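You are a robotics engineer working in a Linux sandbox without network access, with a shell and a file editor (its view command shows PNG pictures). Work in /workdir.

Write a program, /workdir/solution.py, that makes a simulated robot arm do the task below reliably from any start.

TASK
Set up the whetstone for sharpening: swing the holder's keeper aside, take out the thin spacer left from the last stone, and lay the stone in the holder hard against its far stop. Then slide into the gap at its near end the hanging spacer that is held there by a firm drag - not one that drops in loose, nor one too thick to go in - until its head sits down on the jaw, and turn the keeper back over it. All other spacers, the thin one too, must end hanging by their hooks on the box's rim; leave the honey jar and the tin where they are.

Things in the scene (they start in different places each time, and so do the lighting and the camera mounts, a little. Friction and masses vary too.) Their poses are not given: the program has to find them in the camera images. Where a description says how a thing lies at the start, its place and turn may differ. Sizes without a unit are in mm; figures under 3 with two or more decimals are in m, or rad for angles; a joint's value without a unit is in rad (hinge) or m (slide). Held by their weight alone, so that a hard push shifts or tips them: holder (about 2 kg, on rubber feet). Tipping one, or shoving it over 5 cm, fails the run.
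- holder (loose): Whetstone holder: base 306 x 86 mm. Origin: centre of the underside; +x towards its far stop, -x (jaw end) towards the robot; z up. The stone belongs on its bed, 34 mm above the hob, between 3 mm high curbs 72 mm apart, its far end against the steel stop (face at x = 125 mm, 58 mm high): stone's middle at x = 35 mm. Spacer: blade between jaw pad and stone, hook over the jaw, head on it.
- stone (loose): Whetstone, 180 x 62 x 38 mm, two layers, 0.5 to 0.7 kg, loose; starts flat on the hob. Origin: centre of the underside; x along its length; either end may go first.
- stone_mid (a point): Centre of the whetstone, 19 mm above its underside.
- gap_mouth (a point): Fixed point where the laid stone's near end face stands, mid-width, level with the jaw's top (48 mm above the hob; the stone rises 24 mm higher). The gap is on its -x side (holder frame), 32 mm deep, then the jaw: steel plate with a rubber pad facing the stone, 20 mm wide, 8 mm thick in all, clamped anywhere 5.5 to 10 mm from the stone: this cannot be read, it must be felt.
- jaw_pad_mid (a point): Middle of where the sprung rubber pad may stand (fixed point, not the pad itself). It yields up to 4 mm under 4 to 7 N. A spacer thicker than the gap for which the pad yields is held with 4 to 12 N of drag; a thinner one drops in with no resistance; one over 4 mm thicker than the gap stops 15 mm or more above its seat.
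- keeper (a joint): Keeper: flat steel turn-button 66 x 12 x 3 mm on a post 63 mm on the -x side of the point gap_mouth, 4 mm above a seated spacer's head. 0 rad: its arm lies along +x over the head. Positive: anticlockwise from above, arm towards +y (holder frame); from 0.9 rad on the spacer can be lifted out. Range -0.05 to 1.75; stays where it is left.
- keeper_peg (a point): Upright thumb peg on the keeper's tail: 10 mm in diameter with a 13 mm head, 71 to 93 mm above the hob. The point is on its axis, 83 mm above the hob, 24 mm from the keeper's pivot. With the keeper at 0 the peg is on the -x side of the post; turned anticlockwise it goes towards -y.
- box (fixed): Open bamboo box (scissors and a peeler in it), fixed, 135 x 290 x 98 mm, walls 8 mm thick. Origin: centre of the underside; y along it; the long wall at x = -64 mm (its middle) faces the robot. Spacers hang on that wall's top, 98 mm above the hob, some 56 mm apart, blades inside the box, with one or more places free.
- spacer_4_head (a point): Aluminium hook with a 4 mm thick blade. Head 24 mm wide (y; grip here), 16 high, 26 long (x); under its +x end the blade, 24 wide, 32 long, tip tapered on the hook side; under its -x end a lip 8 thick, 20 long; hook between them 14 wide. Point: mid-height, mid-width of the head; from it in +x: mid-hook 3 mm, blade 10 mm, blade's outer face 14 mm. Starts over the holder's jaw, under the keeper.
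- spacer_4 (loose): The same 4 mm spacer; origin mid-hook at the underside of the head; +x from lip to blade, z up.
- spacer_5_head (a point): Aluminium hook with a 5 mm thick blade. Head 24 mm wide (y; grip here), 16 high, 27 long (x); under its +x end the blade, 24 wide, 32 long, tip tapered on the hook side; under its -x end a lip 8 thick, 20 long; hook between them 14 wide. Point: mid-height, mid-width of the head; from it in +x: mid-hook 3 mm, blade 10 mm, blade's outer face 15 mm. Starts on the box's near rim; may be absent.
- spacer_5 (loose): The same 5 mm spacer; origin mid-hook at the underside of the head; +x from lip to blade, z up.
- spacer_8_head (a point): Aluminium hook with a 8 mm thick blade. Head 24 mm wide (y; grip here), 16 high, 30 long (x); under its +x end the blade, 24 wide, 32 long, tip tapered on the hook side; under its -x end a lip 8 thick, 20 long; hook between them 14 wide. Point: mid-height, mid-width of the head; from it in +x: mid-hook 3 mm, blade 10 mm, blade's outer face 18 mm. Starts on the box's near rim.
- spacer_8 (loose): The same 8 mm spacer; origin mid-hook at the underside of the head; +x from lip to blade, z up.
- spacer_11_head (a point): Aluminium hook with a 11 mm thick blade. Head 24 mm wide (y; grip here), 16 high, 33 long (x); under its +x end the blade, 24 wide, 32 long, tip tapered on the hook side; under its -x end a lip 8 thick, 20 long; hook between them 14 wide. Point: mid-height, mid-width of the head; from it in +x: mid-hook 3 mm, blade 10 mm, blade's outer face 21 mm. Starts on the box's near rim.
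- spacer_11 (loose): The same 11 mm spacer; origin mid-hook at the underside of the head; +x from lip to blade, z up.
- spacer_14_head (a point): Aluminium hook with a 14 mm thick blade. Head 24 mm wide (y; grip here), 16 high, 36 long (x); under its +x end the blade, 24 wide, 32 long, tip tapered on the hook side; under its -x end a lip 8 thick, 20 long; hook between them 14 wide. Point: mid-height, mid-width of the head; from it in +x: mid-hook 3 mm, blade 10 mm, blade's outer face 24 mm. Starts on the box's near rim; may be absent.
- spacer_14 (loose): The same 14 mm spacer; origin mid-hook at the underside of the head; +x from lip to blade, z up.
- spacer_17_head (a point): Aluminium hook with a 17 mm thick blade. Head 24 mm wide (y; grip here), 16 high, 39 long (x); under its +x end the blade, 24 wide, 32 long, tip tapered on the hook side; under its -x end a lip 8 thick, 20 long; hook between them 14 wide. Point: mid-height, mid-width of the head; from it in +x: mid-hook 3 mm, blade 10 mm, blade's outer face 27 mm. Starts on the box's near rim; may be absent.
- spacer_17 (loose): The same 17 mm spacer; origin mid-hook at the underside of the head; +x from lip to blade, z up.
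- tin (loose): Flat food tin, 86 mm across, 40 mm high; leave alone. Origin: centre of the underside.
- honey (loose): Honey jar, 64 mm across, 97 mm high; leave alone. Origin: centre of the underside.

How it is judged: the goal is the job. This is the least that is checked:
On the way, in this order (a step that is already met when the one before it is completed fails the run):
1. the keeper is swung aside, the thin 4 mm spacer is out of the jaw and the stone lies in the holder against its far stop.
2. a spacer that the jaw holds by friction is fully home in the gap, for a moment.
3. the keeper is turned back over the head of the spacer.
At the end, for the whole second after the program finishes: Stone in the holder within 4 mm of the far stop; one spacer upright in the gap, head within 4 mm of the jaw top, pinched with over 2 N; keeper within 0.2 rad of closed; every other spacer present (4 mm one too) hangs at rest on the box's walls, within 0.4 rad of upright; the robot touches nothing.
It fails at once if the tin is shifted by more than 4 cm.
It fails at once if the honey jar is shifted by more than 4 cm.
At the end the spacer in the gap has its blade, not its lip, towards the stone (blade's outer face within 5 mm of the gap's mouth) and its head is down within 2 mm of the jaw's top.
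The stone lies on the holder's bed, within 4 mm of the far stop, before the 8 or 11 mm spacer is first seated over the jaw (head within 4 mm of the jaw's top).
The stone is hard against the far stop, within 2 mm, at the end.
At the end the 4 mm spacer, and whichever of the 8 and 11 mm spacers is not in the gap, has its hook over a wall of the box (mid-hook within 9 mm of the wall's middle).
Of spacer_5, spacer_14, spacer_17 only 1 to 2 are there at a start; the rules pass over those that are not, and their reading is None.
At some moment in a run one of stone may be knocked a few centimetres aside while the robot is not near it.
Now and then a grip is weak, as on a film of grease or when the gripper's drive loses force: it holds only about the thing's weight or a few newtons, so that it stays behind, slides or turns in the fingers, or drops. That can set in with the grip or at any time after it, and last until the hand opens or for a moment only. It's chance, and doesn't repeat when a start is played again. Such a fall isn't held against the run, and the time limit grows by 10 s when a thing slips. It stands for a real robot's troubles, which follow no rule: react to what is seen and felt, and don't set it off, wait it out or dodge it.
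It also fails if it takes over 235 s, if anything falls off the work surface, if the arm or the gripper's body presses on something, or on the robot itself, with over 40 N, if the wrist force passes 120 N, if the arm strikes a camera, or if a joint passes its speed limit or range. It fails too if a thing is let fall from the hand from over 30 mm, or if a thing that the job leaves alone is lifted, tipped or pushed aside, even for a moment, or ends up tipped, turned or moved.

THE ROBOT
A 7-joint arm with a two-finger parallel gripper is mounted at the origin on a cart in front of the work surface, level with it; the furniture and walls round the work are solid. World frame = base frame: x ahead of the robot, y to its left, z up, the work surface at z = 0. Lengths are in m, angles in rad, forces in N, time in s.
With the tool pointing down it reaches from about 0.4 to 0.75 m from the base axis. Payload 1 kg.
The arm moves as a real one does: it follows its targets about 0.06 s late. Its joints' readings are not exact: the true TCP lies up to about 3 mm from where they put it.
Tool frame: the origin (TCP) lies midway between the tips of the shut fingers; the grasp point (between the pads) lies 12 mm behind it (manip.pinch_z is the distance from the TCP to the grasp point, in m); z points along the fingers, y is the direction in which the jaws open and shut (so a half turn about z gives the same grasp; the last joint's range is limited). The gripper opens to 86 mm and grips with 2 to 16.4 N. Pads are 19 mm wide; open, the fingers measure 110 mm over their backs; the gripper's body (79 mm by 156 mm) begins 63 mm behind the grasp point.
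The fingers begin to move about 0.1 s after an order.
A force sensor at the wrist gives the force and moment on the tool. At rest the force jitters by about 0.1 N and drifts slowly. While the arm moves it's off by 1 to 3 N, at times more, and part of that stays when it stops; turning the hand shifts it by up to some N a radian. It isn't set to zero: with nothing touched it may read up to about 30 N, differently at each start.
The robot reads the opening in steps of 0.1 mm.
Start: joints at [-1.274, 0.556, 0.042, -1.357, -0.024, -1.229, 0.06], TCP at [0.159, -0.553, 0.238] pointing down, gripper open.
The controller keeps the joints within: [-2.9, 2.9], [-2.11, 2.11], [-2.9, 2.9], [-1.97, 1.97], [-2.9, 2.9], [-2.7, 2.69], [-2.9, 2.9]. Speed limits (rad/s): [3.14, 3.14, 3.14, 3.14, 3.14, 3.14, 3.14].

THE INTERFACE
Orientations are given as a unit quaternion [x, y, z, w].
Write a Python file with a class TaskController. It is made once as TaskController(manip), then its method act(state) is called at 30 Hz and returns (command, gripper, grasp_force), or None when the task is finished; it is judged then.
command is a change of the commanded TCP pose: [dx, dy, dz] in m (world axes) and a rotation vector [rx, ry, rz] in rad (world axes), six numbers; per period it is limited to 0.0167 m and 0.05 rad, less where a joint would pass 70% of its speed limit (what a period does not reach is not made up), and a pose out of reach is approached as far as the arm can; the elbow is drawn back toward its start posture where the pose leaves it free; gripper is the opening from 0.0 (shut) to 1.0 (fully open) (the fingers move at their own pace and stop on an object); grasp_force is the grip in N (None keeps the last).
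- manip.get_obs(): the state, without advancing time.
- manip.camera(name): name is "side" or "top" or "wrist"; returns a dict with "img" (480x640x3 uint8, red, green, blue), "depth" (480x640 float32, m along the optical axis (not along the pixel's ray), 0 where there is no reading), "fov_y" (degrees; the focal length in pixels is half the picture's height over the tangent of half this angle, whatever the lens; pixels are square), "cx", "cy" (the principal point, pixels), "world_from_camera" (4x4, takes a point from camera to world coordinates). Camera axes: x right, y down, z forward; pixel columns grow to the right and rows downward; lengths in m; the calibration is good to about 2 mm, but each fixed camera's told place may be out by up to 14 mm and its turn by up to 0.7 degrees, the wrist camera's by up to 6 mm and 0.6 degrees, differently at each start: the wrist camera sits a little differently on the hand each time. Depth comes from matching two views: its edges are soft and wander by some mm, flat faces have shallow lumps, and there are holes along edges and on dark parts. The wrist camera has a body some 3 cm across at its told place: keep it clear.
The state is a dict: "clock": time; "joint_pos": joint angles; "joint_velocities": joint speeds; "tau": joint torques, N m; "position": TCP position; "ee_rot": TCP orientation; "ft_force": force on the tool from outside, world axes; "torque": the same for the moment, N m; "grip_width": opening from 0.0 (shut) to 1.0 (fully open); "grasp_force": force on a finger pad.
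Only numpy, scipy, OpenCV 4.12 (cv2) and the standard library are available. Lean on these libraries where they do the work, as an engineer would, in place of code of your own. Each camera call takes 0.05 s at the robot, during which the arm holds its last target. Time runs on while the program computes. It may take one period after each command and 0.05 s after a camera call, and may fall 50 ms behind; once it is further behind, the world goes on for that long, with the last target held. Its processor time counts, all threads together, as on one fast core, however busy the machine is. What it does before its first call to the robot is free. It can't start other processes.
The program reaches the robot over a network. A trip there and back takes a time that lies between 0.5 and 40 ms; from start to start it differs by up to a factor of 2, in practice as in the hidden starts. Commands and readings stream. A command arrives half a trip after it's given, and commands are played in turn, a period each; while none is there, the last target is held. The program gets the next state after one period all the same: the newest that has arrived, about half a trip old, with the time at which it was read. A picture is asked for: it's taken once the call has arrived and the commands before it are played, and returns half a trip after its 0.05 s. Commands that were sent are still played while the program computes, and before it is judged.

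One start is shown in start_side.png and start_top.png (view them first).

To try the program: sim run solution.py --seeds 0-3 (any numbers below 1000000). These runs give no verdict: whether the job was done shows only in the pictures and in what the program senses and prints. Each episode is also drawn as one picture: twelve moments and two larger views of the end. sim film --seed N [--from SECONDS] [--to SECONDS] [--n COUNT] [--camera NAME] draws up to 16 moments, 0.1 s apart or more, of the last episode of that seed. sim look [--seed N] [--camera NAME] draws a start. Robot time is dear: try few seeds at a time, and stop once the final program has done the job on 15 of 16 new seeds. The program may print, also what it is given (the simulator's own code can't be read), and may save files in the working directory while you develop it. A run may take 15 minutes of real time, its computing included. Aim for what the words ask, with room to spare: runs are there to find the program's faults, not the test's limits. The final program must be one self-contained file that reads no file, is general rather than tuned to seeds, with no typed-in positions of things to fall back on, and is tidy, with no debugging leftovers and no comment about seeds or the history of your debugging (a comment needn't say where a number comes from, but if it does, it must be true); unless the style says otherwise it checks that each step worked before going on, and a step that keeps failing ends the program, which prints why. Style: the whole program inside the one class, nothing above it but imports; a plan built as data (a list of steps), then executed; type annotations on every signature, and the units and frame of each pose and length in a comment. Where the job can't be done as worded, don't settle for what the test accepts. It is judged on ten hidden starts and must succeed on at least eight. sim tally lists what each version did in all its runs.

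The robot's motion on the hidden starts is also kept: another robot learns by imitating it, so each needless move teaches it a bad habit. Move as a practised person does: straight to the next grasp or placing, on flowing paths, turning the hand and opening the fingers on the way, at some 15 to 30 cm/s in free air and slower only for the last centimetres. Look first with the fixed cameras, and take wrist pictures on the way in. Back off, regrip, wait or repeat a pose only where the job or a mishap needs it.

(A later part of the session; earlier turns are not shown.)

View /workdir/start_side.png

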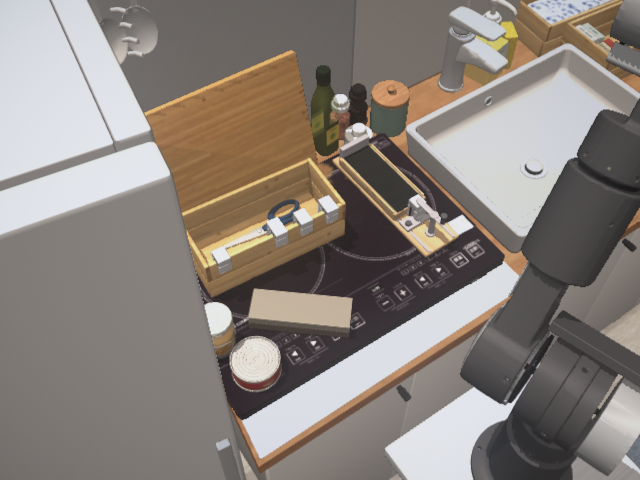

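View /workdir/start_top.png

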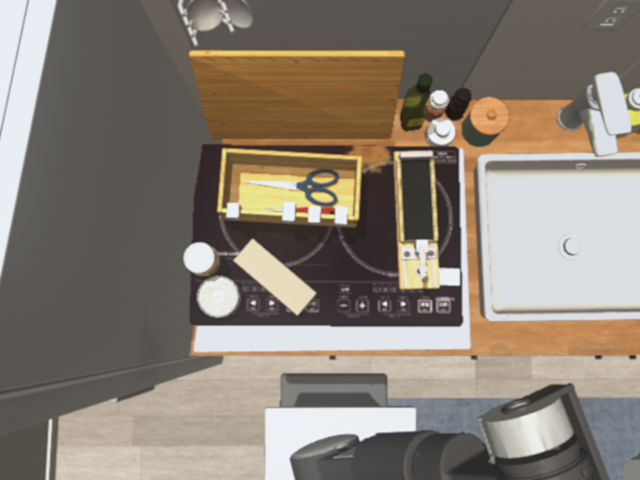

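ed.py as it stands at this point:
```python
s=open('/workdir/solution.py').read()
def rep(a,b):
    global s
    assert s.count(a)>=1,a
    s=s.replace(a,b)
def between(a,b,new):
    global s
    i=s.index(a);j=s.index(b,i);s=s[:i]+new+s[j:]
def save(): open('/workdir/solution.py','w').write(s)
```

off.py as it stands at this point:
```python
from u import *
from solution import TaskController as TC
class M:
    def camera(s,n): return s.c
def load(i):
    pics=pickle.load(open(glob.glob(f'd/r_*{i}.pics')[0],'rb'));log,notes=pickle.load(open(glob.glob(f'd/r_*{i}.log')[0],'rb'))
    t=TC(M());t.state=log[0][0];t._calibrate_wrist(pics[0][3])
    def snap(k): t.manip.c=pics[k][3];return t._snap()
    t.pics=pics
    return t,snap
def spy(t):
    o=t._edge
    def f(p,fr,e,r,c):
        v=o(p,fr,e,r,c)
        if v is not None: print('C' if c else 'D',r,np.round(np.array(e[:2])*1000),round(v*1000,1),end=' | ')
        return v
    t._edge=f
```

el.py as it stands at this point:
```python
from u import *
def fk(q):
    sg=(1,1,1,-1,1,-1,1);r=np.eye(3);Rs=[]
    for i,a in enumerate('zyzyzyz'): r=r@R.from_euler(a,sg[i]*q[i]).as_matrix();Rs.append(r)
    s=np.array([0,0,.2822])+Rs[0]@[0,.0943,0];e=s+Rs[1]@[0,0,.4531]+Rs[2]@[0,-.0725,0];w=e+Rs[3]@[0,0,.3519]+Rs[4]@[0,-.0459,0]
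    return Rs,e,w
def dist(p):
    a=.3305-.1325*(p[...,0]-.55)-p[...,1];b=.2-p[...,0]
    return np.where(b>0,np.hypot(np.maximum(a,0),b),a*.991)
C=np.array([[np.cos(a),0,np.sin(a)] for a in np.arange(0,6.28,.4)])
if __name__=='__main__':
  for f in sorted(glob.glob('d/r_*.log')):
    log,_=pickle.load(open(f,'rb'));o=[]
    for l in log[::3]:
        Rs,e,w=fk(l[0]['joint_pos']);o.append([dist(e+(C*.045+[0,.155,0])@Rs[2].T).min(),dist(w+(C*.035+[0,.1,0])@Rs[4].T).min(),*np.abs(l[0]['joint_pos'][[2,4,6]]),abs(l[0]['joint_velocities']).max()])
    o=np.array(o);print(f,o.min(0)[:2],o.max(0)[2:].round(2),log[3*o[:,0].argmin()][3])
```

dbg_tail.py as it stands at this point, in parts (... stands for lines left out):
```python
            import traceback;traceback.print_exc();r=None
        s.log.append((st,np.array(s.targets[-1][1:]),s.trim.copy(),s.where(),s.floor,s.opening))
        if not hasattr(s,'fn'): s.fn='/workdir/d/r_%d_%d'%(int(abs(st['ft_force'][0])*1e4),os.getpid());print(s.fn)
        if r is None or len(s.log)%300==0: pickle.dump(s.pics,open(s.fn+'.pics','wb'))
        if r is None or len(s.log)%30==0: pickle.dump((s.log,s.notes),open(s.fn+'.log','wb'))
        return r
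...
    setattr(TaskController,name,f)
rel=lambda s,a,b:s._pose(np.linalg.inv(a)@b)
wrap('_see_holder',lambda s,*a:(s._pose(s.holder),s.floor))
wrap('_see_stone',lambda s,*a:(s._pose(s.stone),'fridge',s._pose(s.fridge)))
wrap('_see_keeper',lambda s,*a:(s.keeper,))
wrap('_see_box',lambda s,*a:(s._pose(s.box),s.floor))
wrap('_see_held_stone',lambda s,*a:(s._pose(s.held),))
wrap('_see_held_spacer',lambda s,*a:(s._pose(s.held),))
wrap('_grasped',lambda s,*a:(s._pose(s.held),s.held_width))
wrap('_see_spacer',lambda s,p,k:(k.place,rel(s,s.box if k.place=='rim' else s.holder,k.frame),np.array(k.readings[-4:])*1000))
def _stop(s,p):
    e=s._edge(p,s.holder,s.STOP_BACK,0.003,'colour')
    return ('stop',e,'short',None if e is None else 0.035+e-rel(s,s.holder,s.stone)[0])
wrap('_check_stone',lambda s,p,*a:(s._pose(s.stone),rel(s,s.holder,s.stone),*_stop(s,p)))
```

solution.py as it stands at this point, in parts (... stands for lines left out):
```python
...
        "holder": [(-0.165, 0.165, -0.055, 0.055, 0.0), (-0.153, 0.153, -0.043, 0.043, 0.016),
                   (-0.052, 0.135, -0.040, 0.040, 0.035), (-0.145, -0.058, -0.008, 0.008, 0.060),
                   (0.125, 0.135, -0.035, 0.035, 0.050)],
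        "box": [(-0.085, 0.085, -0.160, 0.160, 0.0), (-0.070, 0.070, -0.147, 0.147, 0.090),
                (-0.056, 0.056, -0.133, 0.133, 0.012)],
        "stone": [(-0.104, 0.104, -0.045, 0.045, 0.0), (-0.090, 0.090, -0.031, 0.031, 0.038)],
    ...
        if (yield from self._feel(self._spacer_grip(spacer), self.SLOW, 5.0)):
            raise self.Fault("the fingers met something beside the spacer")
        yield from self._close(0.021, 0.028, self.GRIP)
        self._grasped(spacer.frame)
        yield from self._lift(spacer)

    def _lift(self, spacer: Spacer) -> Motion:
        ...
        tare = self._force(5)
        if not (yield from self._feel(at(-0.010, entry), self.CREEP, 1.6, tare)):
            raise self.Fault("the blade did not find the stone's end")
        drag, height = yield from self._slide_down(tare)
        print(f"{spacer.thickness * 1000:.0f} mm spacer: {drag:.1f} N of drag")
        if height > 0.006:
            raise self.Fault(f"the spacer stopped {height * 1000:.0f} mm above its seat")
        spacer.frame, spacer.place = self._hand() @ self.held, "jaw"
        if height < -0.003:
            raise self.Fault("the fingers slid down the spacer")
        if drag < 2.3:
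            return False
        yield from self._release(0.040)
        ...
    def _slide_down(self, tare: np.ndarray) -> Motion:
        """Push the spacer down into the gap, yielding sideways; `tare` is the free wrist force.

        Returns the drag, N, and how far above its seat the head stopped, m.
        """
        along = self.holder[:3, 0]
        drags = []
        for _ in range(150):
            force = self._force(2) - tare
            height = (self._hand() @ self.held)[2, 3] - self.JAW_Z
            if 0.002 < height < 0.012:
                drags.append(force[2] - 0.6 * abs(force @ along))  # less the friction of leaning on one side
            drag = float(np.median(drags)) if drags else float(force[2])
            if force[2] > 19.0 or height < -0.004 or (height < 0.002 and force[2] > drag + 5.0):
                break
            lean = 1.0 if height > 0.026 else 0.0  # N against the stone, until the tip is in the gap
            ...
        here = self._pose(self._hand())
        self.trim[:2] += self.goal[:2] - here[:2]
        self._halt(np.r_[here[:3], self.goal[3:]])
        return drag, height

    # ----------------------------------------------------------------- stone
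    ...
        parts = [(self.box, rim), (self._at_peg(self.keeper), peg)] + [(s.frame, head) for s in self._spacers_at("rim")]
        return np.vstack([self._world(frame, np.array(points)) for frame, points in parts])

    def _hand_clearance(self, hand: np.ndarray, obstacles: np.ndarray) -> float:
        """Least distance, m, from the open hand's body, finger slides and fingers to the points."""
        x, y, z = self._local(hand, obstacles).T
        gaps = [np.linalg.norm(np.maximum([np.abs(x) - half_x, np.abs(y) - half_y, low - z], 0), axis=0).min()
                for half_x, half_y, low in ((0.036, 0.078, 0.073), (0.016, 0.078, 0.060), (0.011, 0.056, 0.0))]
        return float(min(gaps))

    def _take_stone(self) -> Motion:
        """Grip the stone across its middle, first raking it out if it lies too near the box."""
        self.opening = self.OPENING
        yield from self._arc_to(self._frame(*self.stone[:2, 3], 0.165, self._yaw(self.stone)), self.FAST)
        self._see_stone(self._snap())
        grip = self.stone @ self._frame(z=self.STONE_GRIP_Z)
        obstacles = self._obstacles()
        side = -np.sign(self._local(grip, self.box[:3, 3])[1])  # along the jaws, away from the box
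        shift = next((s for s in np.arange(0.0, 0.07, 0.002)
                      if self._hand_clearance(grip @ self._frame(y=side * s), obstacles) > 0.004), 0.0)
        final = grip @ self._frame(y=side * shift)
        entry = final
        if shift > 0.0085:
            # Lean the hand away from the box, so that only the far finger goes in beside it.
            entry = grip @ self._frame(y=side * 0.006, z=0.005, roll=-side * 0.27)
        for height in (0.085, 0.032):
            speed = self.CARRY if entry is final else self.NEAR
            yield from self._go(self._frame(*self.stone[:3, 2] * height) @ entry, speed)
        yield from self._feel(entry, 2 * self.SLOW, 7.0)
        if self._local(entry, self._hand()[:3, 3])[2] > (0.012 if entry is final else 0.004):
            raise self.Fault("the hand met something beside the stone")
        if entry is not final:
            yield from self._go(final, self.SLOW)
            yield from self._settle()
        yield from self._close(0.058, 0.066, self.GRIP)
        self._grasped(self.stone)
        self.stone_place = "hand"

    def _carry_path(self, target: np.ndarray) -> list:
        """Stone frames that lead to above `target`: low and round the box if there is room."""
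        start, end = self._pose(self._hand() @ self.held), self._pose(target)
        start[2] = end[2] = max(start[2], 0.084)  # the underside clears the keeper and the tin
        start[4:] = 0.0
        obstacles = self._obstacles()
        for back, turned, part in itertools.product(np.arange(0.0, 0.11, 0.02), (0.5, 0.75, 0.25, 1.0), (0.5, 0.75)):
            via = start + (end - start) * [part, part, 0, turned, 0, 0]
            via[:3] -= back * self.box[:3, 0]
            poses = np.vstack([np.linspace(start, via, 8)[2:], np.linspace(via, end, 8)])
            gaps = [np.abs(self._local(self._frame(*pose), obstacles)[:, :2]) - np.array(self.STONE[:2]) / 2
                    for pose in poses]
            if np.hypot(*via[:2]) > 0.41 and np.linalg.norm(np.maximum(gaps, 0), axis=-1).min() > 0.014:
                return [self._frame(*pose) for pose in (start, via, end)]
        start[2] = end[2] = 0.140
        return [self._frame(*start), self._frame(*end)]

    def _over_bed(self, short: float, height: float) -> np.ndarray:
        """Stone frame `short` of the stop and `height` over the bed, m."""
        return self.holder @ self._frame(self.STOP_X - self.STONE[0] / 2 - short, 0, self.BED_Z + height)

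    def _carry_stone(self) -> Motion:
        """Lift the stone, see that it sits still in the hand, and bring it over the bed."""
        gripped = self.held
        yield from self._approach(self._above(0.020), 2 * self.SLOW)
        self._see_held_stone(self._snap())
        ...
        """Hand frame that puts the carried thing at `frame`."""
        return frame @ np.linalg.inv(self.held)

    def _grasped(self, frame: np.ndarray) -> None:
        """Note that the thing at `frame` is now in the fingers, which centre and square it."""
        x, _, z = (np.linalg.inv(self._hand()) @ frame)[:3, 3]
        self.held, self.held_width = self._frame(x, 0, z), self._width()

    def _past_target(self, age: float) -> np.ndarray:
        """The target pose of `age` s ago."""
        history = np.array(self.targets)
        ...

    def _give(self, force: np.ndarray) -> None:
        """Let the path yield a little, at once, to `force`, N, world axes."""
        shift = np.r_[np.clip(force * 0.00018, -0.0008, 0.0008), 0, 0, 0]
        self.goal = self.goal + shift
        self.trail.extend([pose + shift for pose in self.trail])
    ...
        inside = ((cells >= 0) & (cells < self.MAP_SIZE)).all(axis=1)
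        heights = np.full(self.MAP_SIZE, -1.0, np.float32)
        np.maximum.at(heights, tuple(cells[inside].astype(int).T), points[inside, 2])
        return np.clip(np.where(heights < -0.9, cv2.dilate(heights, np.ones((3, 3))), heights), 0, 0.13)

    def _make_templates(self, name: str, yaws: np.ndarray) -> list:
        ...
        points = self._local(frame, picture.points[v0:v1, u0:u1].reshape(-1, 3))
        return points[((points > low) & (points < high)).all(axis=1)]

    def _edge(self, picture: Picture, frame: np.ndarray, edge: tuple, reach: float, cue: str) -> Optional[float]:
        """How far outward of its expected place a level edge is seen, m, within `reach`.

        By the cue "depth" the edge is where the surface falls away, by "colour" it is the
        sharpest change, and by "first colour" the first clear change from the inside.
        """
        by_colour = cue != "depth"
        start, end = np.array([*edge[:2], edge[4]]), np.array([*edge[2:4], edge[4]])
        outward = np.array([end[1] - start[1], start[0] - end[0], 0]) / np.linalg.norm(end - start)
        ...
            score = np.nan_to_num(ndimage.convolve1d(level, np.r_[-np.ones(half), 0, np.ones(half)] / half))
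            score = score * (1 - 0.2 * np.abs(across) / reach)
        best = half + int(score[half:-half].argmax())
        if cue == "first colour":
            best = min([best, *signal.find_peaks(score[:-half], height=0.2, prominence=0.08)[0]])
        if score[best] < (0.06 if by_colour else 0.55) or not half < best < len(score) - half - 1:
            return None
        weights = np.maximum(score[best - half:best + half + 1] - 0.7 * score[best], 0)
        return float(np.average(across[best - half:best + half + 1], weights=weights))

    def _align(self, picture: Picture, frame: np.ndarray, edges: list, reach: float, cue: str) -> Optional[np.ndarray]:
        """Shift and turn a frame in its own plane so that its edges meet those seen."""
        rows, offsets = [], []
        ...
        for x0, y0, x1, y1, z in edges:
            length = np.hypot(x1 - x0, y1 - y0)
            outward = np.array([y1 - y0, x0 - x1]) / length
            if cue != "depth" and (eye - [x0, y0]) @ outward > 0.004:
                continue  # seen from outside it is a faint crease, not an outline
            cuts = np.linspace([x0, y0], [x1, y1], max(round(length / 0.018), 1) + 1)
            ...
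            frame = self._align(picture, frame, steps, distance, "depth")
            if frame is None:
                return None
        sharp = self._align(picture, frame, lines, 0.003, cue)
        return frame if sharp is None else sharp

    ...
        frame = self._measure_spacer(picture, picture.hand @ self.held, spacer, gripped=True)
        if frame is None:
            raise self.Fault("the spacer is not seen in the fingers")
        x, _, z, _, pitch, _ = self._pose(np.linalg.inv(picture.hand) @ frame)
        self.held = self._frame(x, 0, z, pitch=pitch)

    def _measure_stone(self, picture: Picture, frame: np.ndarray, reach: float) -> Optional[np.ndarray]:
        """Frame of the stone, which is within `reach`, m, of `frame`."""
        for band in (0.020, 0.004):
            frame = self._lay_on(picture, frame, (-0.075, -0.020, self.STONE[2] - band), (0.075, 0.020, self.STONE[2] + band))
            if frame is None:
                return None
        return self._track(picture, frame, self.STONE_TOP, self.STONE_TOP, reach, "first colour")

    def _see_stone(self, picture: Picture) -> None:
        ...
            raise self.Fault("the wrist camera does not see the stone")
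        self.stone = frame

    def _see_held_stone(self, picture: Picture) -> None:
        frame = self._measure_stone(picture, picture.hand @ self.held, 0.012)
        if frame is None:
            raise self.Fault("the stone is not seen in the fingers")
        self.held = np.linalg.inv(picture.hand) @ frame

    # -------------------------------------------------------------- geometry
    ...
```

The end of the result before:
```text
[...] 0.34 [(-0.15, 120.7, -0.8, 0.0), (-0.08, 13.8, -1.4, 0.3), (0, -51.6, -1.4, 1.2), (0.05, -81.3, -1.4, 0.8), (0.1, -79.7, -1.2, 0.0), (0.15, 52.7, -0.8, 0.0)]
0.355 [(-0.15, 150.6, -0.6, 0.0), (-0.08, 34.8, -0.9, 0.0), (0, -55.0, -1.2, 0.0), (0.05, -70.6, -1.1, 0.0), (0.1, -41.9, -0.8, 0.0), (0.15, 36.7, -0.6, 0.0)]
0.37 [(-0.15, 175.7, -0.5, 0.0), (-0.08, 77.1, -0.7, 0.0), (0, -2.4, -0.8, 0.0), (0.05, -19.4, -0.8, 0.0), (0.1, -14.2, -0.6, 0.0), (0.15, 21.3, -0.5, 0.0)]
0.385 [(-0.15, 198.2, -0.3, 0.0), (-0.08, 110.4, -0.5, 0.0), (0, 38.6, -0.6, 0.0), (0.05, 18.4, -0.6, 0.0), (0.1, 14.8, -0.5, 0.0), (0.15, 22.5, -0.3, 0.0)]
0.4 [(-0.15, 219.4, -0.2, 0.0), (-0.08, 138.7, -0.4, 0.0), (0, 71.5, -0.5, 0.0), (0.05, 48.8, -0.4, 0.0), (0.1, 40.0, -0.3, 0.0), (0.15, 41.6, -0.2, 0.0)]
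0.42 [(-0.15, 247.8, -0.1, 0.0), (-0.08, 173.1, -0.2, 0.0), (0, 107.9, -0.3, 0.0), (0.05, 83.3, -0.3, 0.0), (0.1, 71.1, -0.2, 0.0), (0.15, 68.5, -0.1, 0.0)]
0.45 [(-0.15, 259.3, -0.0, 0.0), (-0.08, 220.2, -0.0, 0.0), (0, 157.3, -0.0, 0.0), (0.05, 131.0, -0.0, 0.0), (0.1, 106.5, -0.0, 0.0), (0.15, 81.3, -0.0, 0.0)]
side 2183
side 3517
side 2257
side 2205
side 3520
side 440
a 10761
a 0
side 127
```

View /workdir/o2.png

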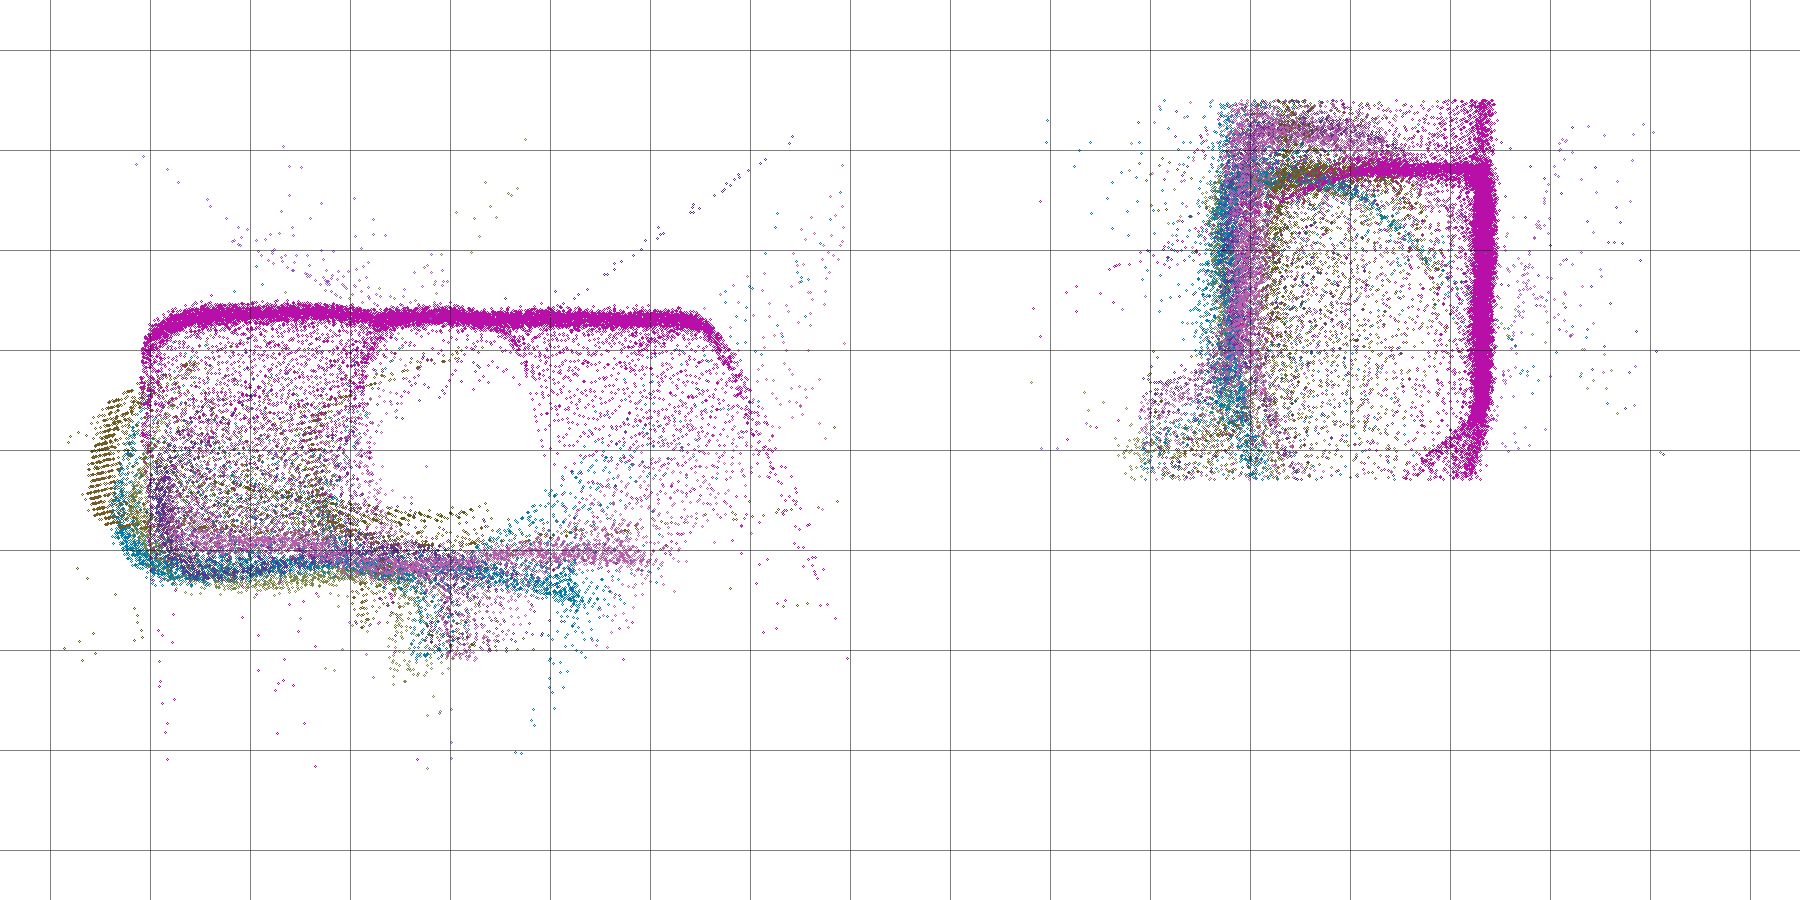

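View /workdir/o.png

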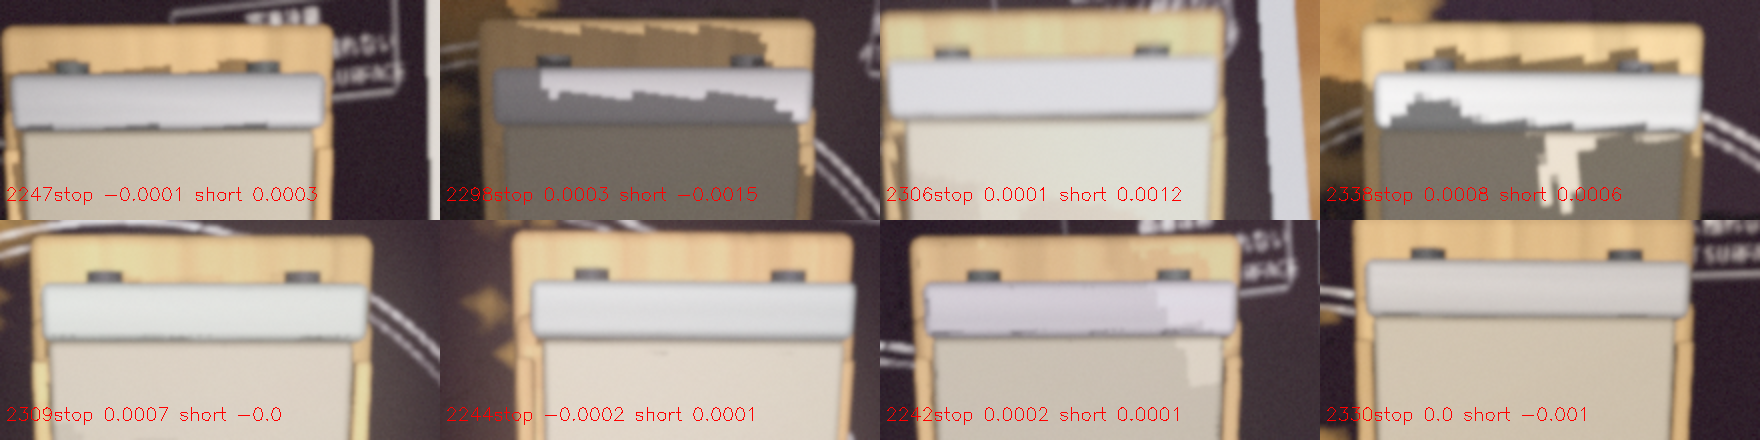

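```bash
cd /workdir; python3 - <<'E'
from ed import *
rep("(-0.070, 0.070, -0.147, 0.147, 0.090)","(-0.070, 0.070, -0.147, 0.147, 0.075)")
rep('''        return np.clip(np.where(heights < -0.9, cv2.dilate(heights, np.ones((3, 3))), heights), 0, 0.13)''','''        heights = np.where(heights < -0.9, cv2.dilate(heights, np.ones((3, 3))), heights)
        return np.where((heights > 0) & (heights < 0.135), heights, 0)  # taller things are furniture''')
rep('''    FLIP = np''','''    INNER_REACH = 0.395  # m, x of the wrist centre; any nearer and the elbow swings out towards the fridge
    # The open hand as blocks (x0, x1, half width, underside), m, hand frame: fingers, their slides, body, plug.
    HAND = ((-0.011, 0.011, 0.056, 0.0), (-0.016, 0.016, 0.078, 0.060), (-0.030, 0.030, 0.072, 0.073),
            (-0.040, 0.0, 0.040, 0.073), (-0.052, 0.0, 0.012, 0.073))
    FLIP = np''')
between('''    def _hand_clearance(''','''    def _carry_path(''','''    def _hand_clearance(self, hand: np.ndarray, obstacles: np.ndarray) -> float:
        """Least distance, m, from the open hand to the points; -1 if the arm cannot safely be there."""
        wrist = hand[:3, 3] + self.WRIST_HEIGHT * hand[:3, 2]
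        if wrist[0] < self.INNER_REACH + 0.35 * np.clip(wrist[1], -0.13, 0.0):
            return -1.0
        x, y, z = self._local(hand, obstacles).T
        gaps = np.array([[np.maximum(x0 - x, x - x1), np.abs(y) - half, low - z] for x0, x1, half, low in self.HAND])
        return float((np.linalg.norm(np.maximum(gaps, 0), axis=1) + np.minimum(gaps.max(axis=1), 0)).min())

    def _plan_stone_grip(self) -> tuple:
        """Hand frames at which to go in over the stone and to grip it.

        They differ if the stone lies too near the box or the robot: the hand then goes in
        leaning, and one finger rakes the stone sideways while the hand straightens.
        """
        obstacles, slack, margin = self._obstacles(), 0.0085, 0.003
        pitches = (0.0, 0.15, -0.15, 0.3, -0.3, 0.45, -0.45)
        shifts = np.arange(-0.072, 0.073, 0.004)
        options = sorted((3 * (abs(s) > slack) + 100 * abs(s) + 6 * abs(p), s, p) for s in shifts for p in pitches)
        for _, shift, pitch in options:
            grip = self.stone @ self._frame(0, shift, self.STONE_GRIP_Z, pitch=pitch)
            if self._hand_clearance(grip, obstacles) > margin:
                break
        else:
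            raise self.Fault("there is no room to grip the stone")
        if abs(shift) <= slack:
            return grip, grip
        side, entries = np.sign(shift), []
        for roll, pitch in itertools.product((0.0, 0.09, 0.18, 0.27), pitches):
            entry = (self.stone @ self._frame(0, side * 0.007, 0.030 - 0.043 * roll, roll=-side * roll)
                     @ self._frame(pitch=pitch))
            entries.append((min(self._hand_clearance(entry, obstacles), margin), -2 * roll - abs(pitch), entry))
        return entries[max((*entry[:2], i) for i, entry in enumerate(entries))[2]][2], grip

    def _take_stone(self) -> Motion:
        """Find the stone where it lies now and grip it across its middle."""
        self.opening = self.OPENING
        for height in (0.165, 0.280):
            x, y = max(self.stone[0, 3], self.INNER_REACH + 0.01), self.stone[1, 3]
            yield from self._arc_to(self._frame(x, y, height, self._yaw(self.stone)), self.FAST)
            if self._see_stone(self._snap()):
                break
        else:
            raise self.Fault("the stone is not seen lying on a broad face")
        entry, grip = self._plan_stone_grip()
        up = self.stone[:3, 2]
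        for height in (0.100, 0.032):
            yield from self._go(self._frame(*up * height) @ entry, self.CARRY if entry is grip else self.NEAR)
        yield from self._feel(entry, 2 * self.SLOW, 7.0)
        if self._local(self.stone, self._hand()[:3, 3])[2] > max(0.025, self._local(self.stone, entry[:3, 3])[2] + 0.004):
            raise self.Fault("the hand met something beside the stone")
        if entry is not grip:
            yield from self._go(self._frame(*up * (up @ (entry - grip)[:3, 3])) @ grip, 1.5 * self.SLOW)
            yield from self._feel(grip, 1.5 * self.SLOW, 7.0)
        yield from self._close(0.058, 0.066, self.GRIP)
        self.held, self.held_width = self._in_fingers(self._hand(), self.stone), self._width()
        self.stone_place = "hand"

''')
between('''    def _grasped(''','''    def _past_target''','''    def _in_fingers(self, hand: np.ndarray, frame: np.ndarray) -> np.ndarray:
        """Frame, in the hand frame, of a thing gripped at `frame`: the pads centre and square it."""
        x, _, z, _, pitch, _ = self._pose(np.linalg.inv(hand) @ frame)
        return self._frame(x, 0, z, pitch=pitch)

''')
rep("        self._grasped(spacer.frame)\n","        self.held, self.held_width = self._in_fingers(self._hand(), spacer.frame), self._width()\n")
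rep('''        x, _, z, _, pitch, _ = self._pose(np.linalg.inv(picture.hand) @ frame)
        self.held = self._frame(x, 0, z, pitch=pitch)
''','''        self.held = self._in_fingers(picture.hand, frame)
''')
rep("self.held = np.linalg.inv(picture.hand) @ frame","self.held = self._in_fingers(picture.hand, frame)")
between('''        return self._track(picture, frame, self.STONE_TOP''','''    def _see_held_stone''','''        for distance in (reach, 0.006):
            frame = self._align(picture, frame, self.STONE_TOP, distance, "depth")
            if frame is None:
                return None
        # Colour places the ends more sharply; at the sides it would confuse the stone with the curbs.
        shifts = []
        for end, y in itertools.product((-1, 1), (-0.019, 0.0, 0.019)):
            edge = (end * self.STONE[0] / 2, y - end * 0.009, end * self.STONE[0] / 2, y + end * 0.009, self.STONE[2])
            offset = self._edge(picture, frame, edge, 0.003, "colour")
            shifts += [] if offset is None else [end * offset]
        return frame @ self._frame(x=np.median(shifts)) if len(shifts) > 1 else frame

    def _flat_patches(self, picture: Picture) -> list:
        """Connected, upward-facing surfaces that are not hob, holder, box or hand: points, m, world."""
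        points = cv2.medianBlur(np.nan_to_num(picture.points[::2, ::2], nan=-9.0), 5)[::2, ::2]
        normals = np.cross(np.gradient(points, axis=0), np.gradient(points, axis=1))
        flat = normals[..., 2] > 0.8 * np.linalg.norm(normals, axis=2)
        flat &= (points[..., 2] > 0.018) & (points[..., 2] < picture.hand[2, 3] - 0.030)
        flat &= (np.abs(self._local(self.holder, points)) > (0.157, 0.047, 0.043)).any(axis=2)
        flat &= (np.abs(self._local(self.box, points)) > (0.072, 0.150, 0.200)).any(axis=2)
        labels, count = ndimage.label(flat)
        sizes = np.bincount(labels.ravel())
        return [points[labels == label] for label in range(1, count + 1) if sizes[label] > 25]

    def _see_stone(self, picture: Picture) -> bool:
        """Find the stone's broad face anywhere in the picture, level or aslant."""
        guess = None
        for patch in self._flat_patches(picture):
            normal = np.linalg.eigh(np.cov(patch.T))[1][:, 0]
            plane = self._frame(*patch.mean(axis=0))
            plane[:3, :3] = Rotation.align_vectors(normal * np.sign(normal[2]), [0, 0, 1])[0].as_matrix()
            (x, y), sides, turn = cv2.minAreaRect(self._local(plane, patch)[:, :2].astype(np.float32))
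            if 0.046 < min(sides) < 0.074 and max(sides) > 0.100:
                yaw = np.radians(turn) + (np.pi / 2 if sides[0] < sides[1] else 0.0)
                yaw -= np.pi * np.round((yaw - 0.9 * self._yaw(picture.hand)) / np.pi)
                guess = plane @ self._frame(x, y, -self.STONE[2], yaw)
        # Against the tin, which is as high, it makes no patch of its own.
        frame = self._measure_stone(picture, self.stone if guess is None else guess, 0.045)
        if frame is None:
            return False
        top = self._points_in(picture, frame, (-0.084, -0.025, -0.050), (0.084, 0.025, self.STONE[2] + 0.003))
        if np.mean(top[:, 2] > self.STONE[2] - 0.003) < 0.95:
            return False
        self.stone = frame
        return True

''')
rep('''        By the cue "depth" the edge is where the surface falls away, by "colour" it is the
        sharpest change, and by "first colour" the first clear change from the inside.
        """
        by_colour = cue != "depth"''','''        By the cue "depth" the edge is where the surface falls away; by "colour", the sharpest change.
        """
        by_colour = cue == "colour"''')
between('''        if cue == "first colour":''','''        if score[best] <''','')
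rep('cue != "depth" and','cue == "colour" and')
rep(''' reach: float,
               cue: str = "colour") -> Optional[np.ndarray]:''',''' reach: float) -> Optional[np.ndarray]:''')
rep("lines, 0.003, cue)",'lines, 0.003, "colour")')
rep("force * 0.00018, -0.0008, 0.0008","force * 0.00028, -0.0012, 0.0012")
between('''        drag, height = yield''','''        if height > 0.006''','''        peak, drag, height = yield from self._slide_down(tare)
        print(f"{spacer.thickness * 1000:.0f} mm spacer: {peak:.1f} N to enter, {drag:.1f} N of drag")
''')
rep("if drag < 2.3:","if peak < 4.0 or drag < 1.5:")
rep('''        Returns the drag, N, and how far''','''        Returns the peak force past the pad and the drag after it, N, and how far''')
rep('''how far above its seat the head stopped, m.''','''how far
        above its seat the head stopped, m.''')
rep("        drags = []\n","        peak, drags = 0.0, []\n")
rep('''            if 0.002 < height < 0.012:
                drags.append(force[2] - 0.6''','''            if 0.004 < height < 0.025:
                peak = max(peak, force[2])
            if 0.002 < height < 0.010:
                drags.append(force[2] - 0.4''')
rep("return drag, height","return peak, drag, height")
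rep("force[2] > drag + 5.0","force[2] > drag + 5.5")
save()
s=open('dbg_tail.py').read()
s=s.replace("wrap('_grasped',lambda s,*a:(s._pose(s.held),s.held_width))\n","")
s=s.replace("if r is None or len(s.log)%300==0: pickle.dump(s.pics,open(s.fn+'.pics','wb'))","if r is None or (len(s.pics)!=getattr(s,'np',0) and len(s.log)%150==0): s.np=len(s.pics);pickle.dump(s.pics[:30],open(s.fn+'.pics','wb'))")
s+='''
def _pg(s):
    e,g=Base._plan_stone_grip(s);s.note('plan',rel(s,s.stone,e),rel(s,s.stone,g),s._hand_clearance(e,s._obstacles()));return e,g
TaskController._plan_stone_grip=_pg
'''
open('dbg_tail.py','w').write(s)
E
cat > t2.py <<'E'
from off import *
import re,time,shutil
def vec(n,k=0): return np.array(re.findall(r'\[([^\]]*)\]',n)[k].split(),float)
for f in sorted(glob.glob('d/r_*.pics')):
    i=f[:-5].split('_')[-1]
    try: t,snap=load(i)
    except Exception as e: continue
    log,notes=pickle.load(open(f[:-5]+'.log','rb'))
    t.manip.c=t.pics[1][3];P=t._points_from_above();H=t._height_map(P);b=t._match(H,'box');t.box=b
    print(i,'box',t._pose(b)[[0,1,3]],t._rack_from_above(H),t._pose(t._wall_beside_box(P))[[1,3]])
    t.holder=t._frame(*vec(notes[0][1]));t.stone=t._match(H,'stone');p=snap(2);t.mount=np.linalg.inv(p.hand)@p.camera
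    for tt,n in notes:
        k=[j for j,p in enumerate(t.pics) if p[1]==tt]
        if not k: continue
        if n.startswith('_see_box'): t.box=t._frame(*vec(n))
        if n.startswith('_see_stone'):
            p=snap(k[0]);t0=time.process_time();ok=t._see_stone(p);print('   see',ok,t._pose(t.stone),vec(n),round(time.process_time()-t0,3))
        if n.startswith('_check_stone'):
            p=snap(k[0]);fr=t._measure_stone(p,t.holder@t._frame(.035,0,.034),.014);e=t._edge(p,t.holder,t.STOP_BACK,.003,'colour')
            if fr is not None: print('   chk',(t._pose(np.linalg.inv(t.holder)@fr)[:4]*1000).round(1),e and round(e*1000,1))
E
OMP_NUM_THREADS=1 python3 t2.py; python3 - <<'E'
from el import *
log,pics,fd=pickle.load(open(glob.glob('d/p2_*')[0],'rb'))
o=[]
for st,_,_ in log[200:320:8]:
    Rs,e,w=fk(st['joint_pos']);o.append(dist(e+(C*.045+[0,.155,0])@Rs[2].T).min())
print(np.array(o))
E
```

```text
2306 box [ 0.63  -0.302  0.04 ] [] [ 0.404  -0.1295]
   see True [0.4569 0.0777 0.0004 1.1283 0.0004 0.001 ] [ 0.4562  0.0781  0.0004  1.1341 -0.      0.0039] 0.044
   chk [ 37.3  -1.3  34.8 -15.8] 1.8
   chk [ 35.4  -1.   34.9 -15.3] None
2285 box [ 0.478 -0.002 -0.16 ] [] [ 0.4108 -0.1313]
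2247 box [ 0.446 -0.042  0.32 ] [] [ 0.4092 -0.1508]
   see True [ 0.4898  0.0388  0.     -1.4898  0.     -0.0012] [ 0.4898  0.0389  0.0001 -1.4905  0.0005  0.0008] 0.039
   chk [36.2 -0.4 34.  -0.9] 0.1
   chk [36.2  0.1 34.1 -1.9] None
   chk [36.   0.  33.9 -5.1] None
2346 box [ 0.402 -0.026  0.24 ] [] [ 0.4222 -0.1411]
2282 box [ 0.598  0.094 -0.04 ] [-0.11  -0.062  0.112] [ 0.4085 -0.1367]
2244 box [ 0.41 -0.05  0.4 ] [] [ 0.4295 -0.164 ]
   see True [ 0.4233  0.0241 -0.     -0.7931  0.0003  0.0011] [ 0.4227  0.0234 -0.     -0.8016  0.0009 -0.003 ] 0.042
   chk [34.2 -1.8 34.1  5.7] -0.7
   chk [35.2 -0.8 34.2  2. ] None
2338 box [ 0.626 -0.242 -0.   ] [] [ 0.4039 -0.1348]
   see True [ 0.4496  0.0811  0.0003  0.8313 -0.001  -0.0005] [ 0.4494  0.0812  0.0002  0.8379 -0.0005 -0.    ] 0.041
   chk [36.8 -0.6 34.6  1.6] 1.7
   chk [36.3 -0.2 34.7 -1. ] None
2309 box [ 0.414 -0.022  0.4  ] [] [ 0.4112 -0.1499]
   see True [ 0.442   0.0465  0.0003 -1.1051 -0.0006  0.002 ] [ 0.4419  0.0465  0.0003 -1.1025  0.0009  0.0037] 0.04
   chk [37.2 -0.6 34.6  2. ] 0.9
   chk [36.8 -0.  34.7 -9.3] None
2298 box [ 0.418 -0.014 -0.   ] [] [ 0.4204 -0.1437]
   see True [ 0.4269  0.0444  0.0001 -0.2377  0.0013  0.0005] [ 0.4275  0.0438  0.0001 -0.2377  0.0002 -0.0055] 0.039
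   see True [ 0.4248  0.0412  0.     -0.2435  0.0014 -0.0031] [ 0.4249  0.0411  0.     -0.2422  0.0016 -0.0031] 0.037
   chk [36.7  0.1 34.2  0.5] 0.1
   chk [36.1 -4.6 34.1  3. ] None
2242 box [ 0.438 -0.038 -0.   ] [] [ 0.4159 -0.1525]
   see True [ 0.479   0.0147  0.0002  1.4573  0.0003 -0.0015] [ 0.4786  0.0148  0.0002  1.4564 -0.0011  0.0008] 0.042
   chk [36.  -0.1 34.4  2.9] 0.6
   chk [36.5  0.5 34.6  5.1] None
   chk [36.4  0.7 34.6  8.3] None
2330 box [ 0.446 -0.038 -0.   ] [] [ 0.4089 -0.1246]
   see True [ 0.4131  0.1039  0.0001  1.5108 -0.0001 -0.0023] [ 0.413   0.1039  0.0001  1.5086 -0.0002 -0.0036] 0.044
   chk [37.  -0.3 34.2 -0.8] 0.4
   chk [32.2 -5.6 34.3 -3.2] None
   see True [ 0.5788 -0.1917  0.0342 -0.0409  0.0013  0.0004] [ 0.5789 -0.1919  0.0342 -0.0403  0.0014  0.0004] 0.045
   see True [ 0.5835 -0.1832  0.0342 -0.0356  0.0008 -0.0022] [ 0.6052 -0.1837  0.     -0.0362  0.      0.    ] 0.043
   see True [ 0.5836 -0.1831  0.0342 -0.0345  0.0018  0.0009] [ 0.5858 -0.1848  0.0254 -0.0469  0.0565 -0.0035] 0.065
   see True [ 0.5798 -0.1878  0.0343 -0.0341  0.0004 -0.0037] [ 0.5798 -0.1878  0.     -0.0338  0.      0.    ] 0.065
   see True [ 0.5805 -0.1878  0.0342 -0.0323  0.0013 -0.0019] [ 0.5798 -0.1878  0.     -0.0338  0.      0.    ] 0.068
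[0.1395 0.1074 0.0677 0.0464 0.0445 0.0445 0.0476 0.0599 0.0695 0.0606 0.0582 0.0749 0.1006 0.1237 0.1338]
```

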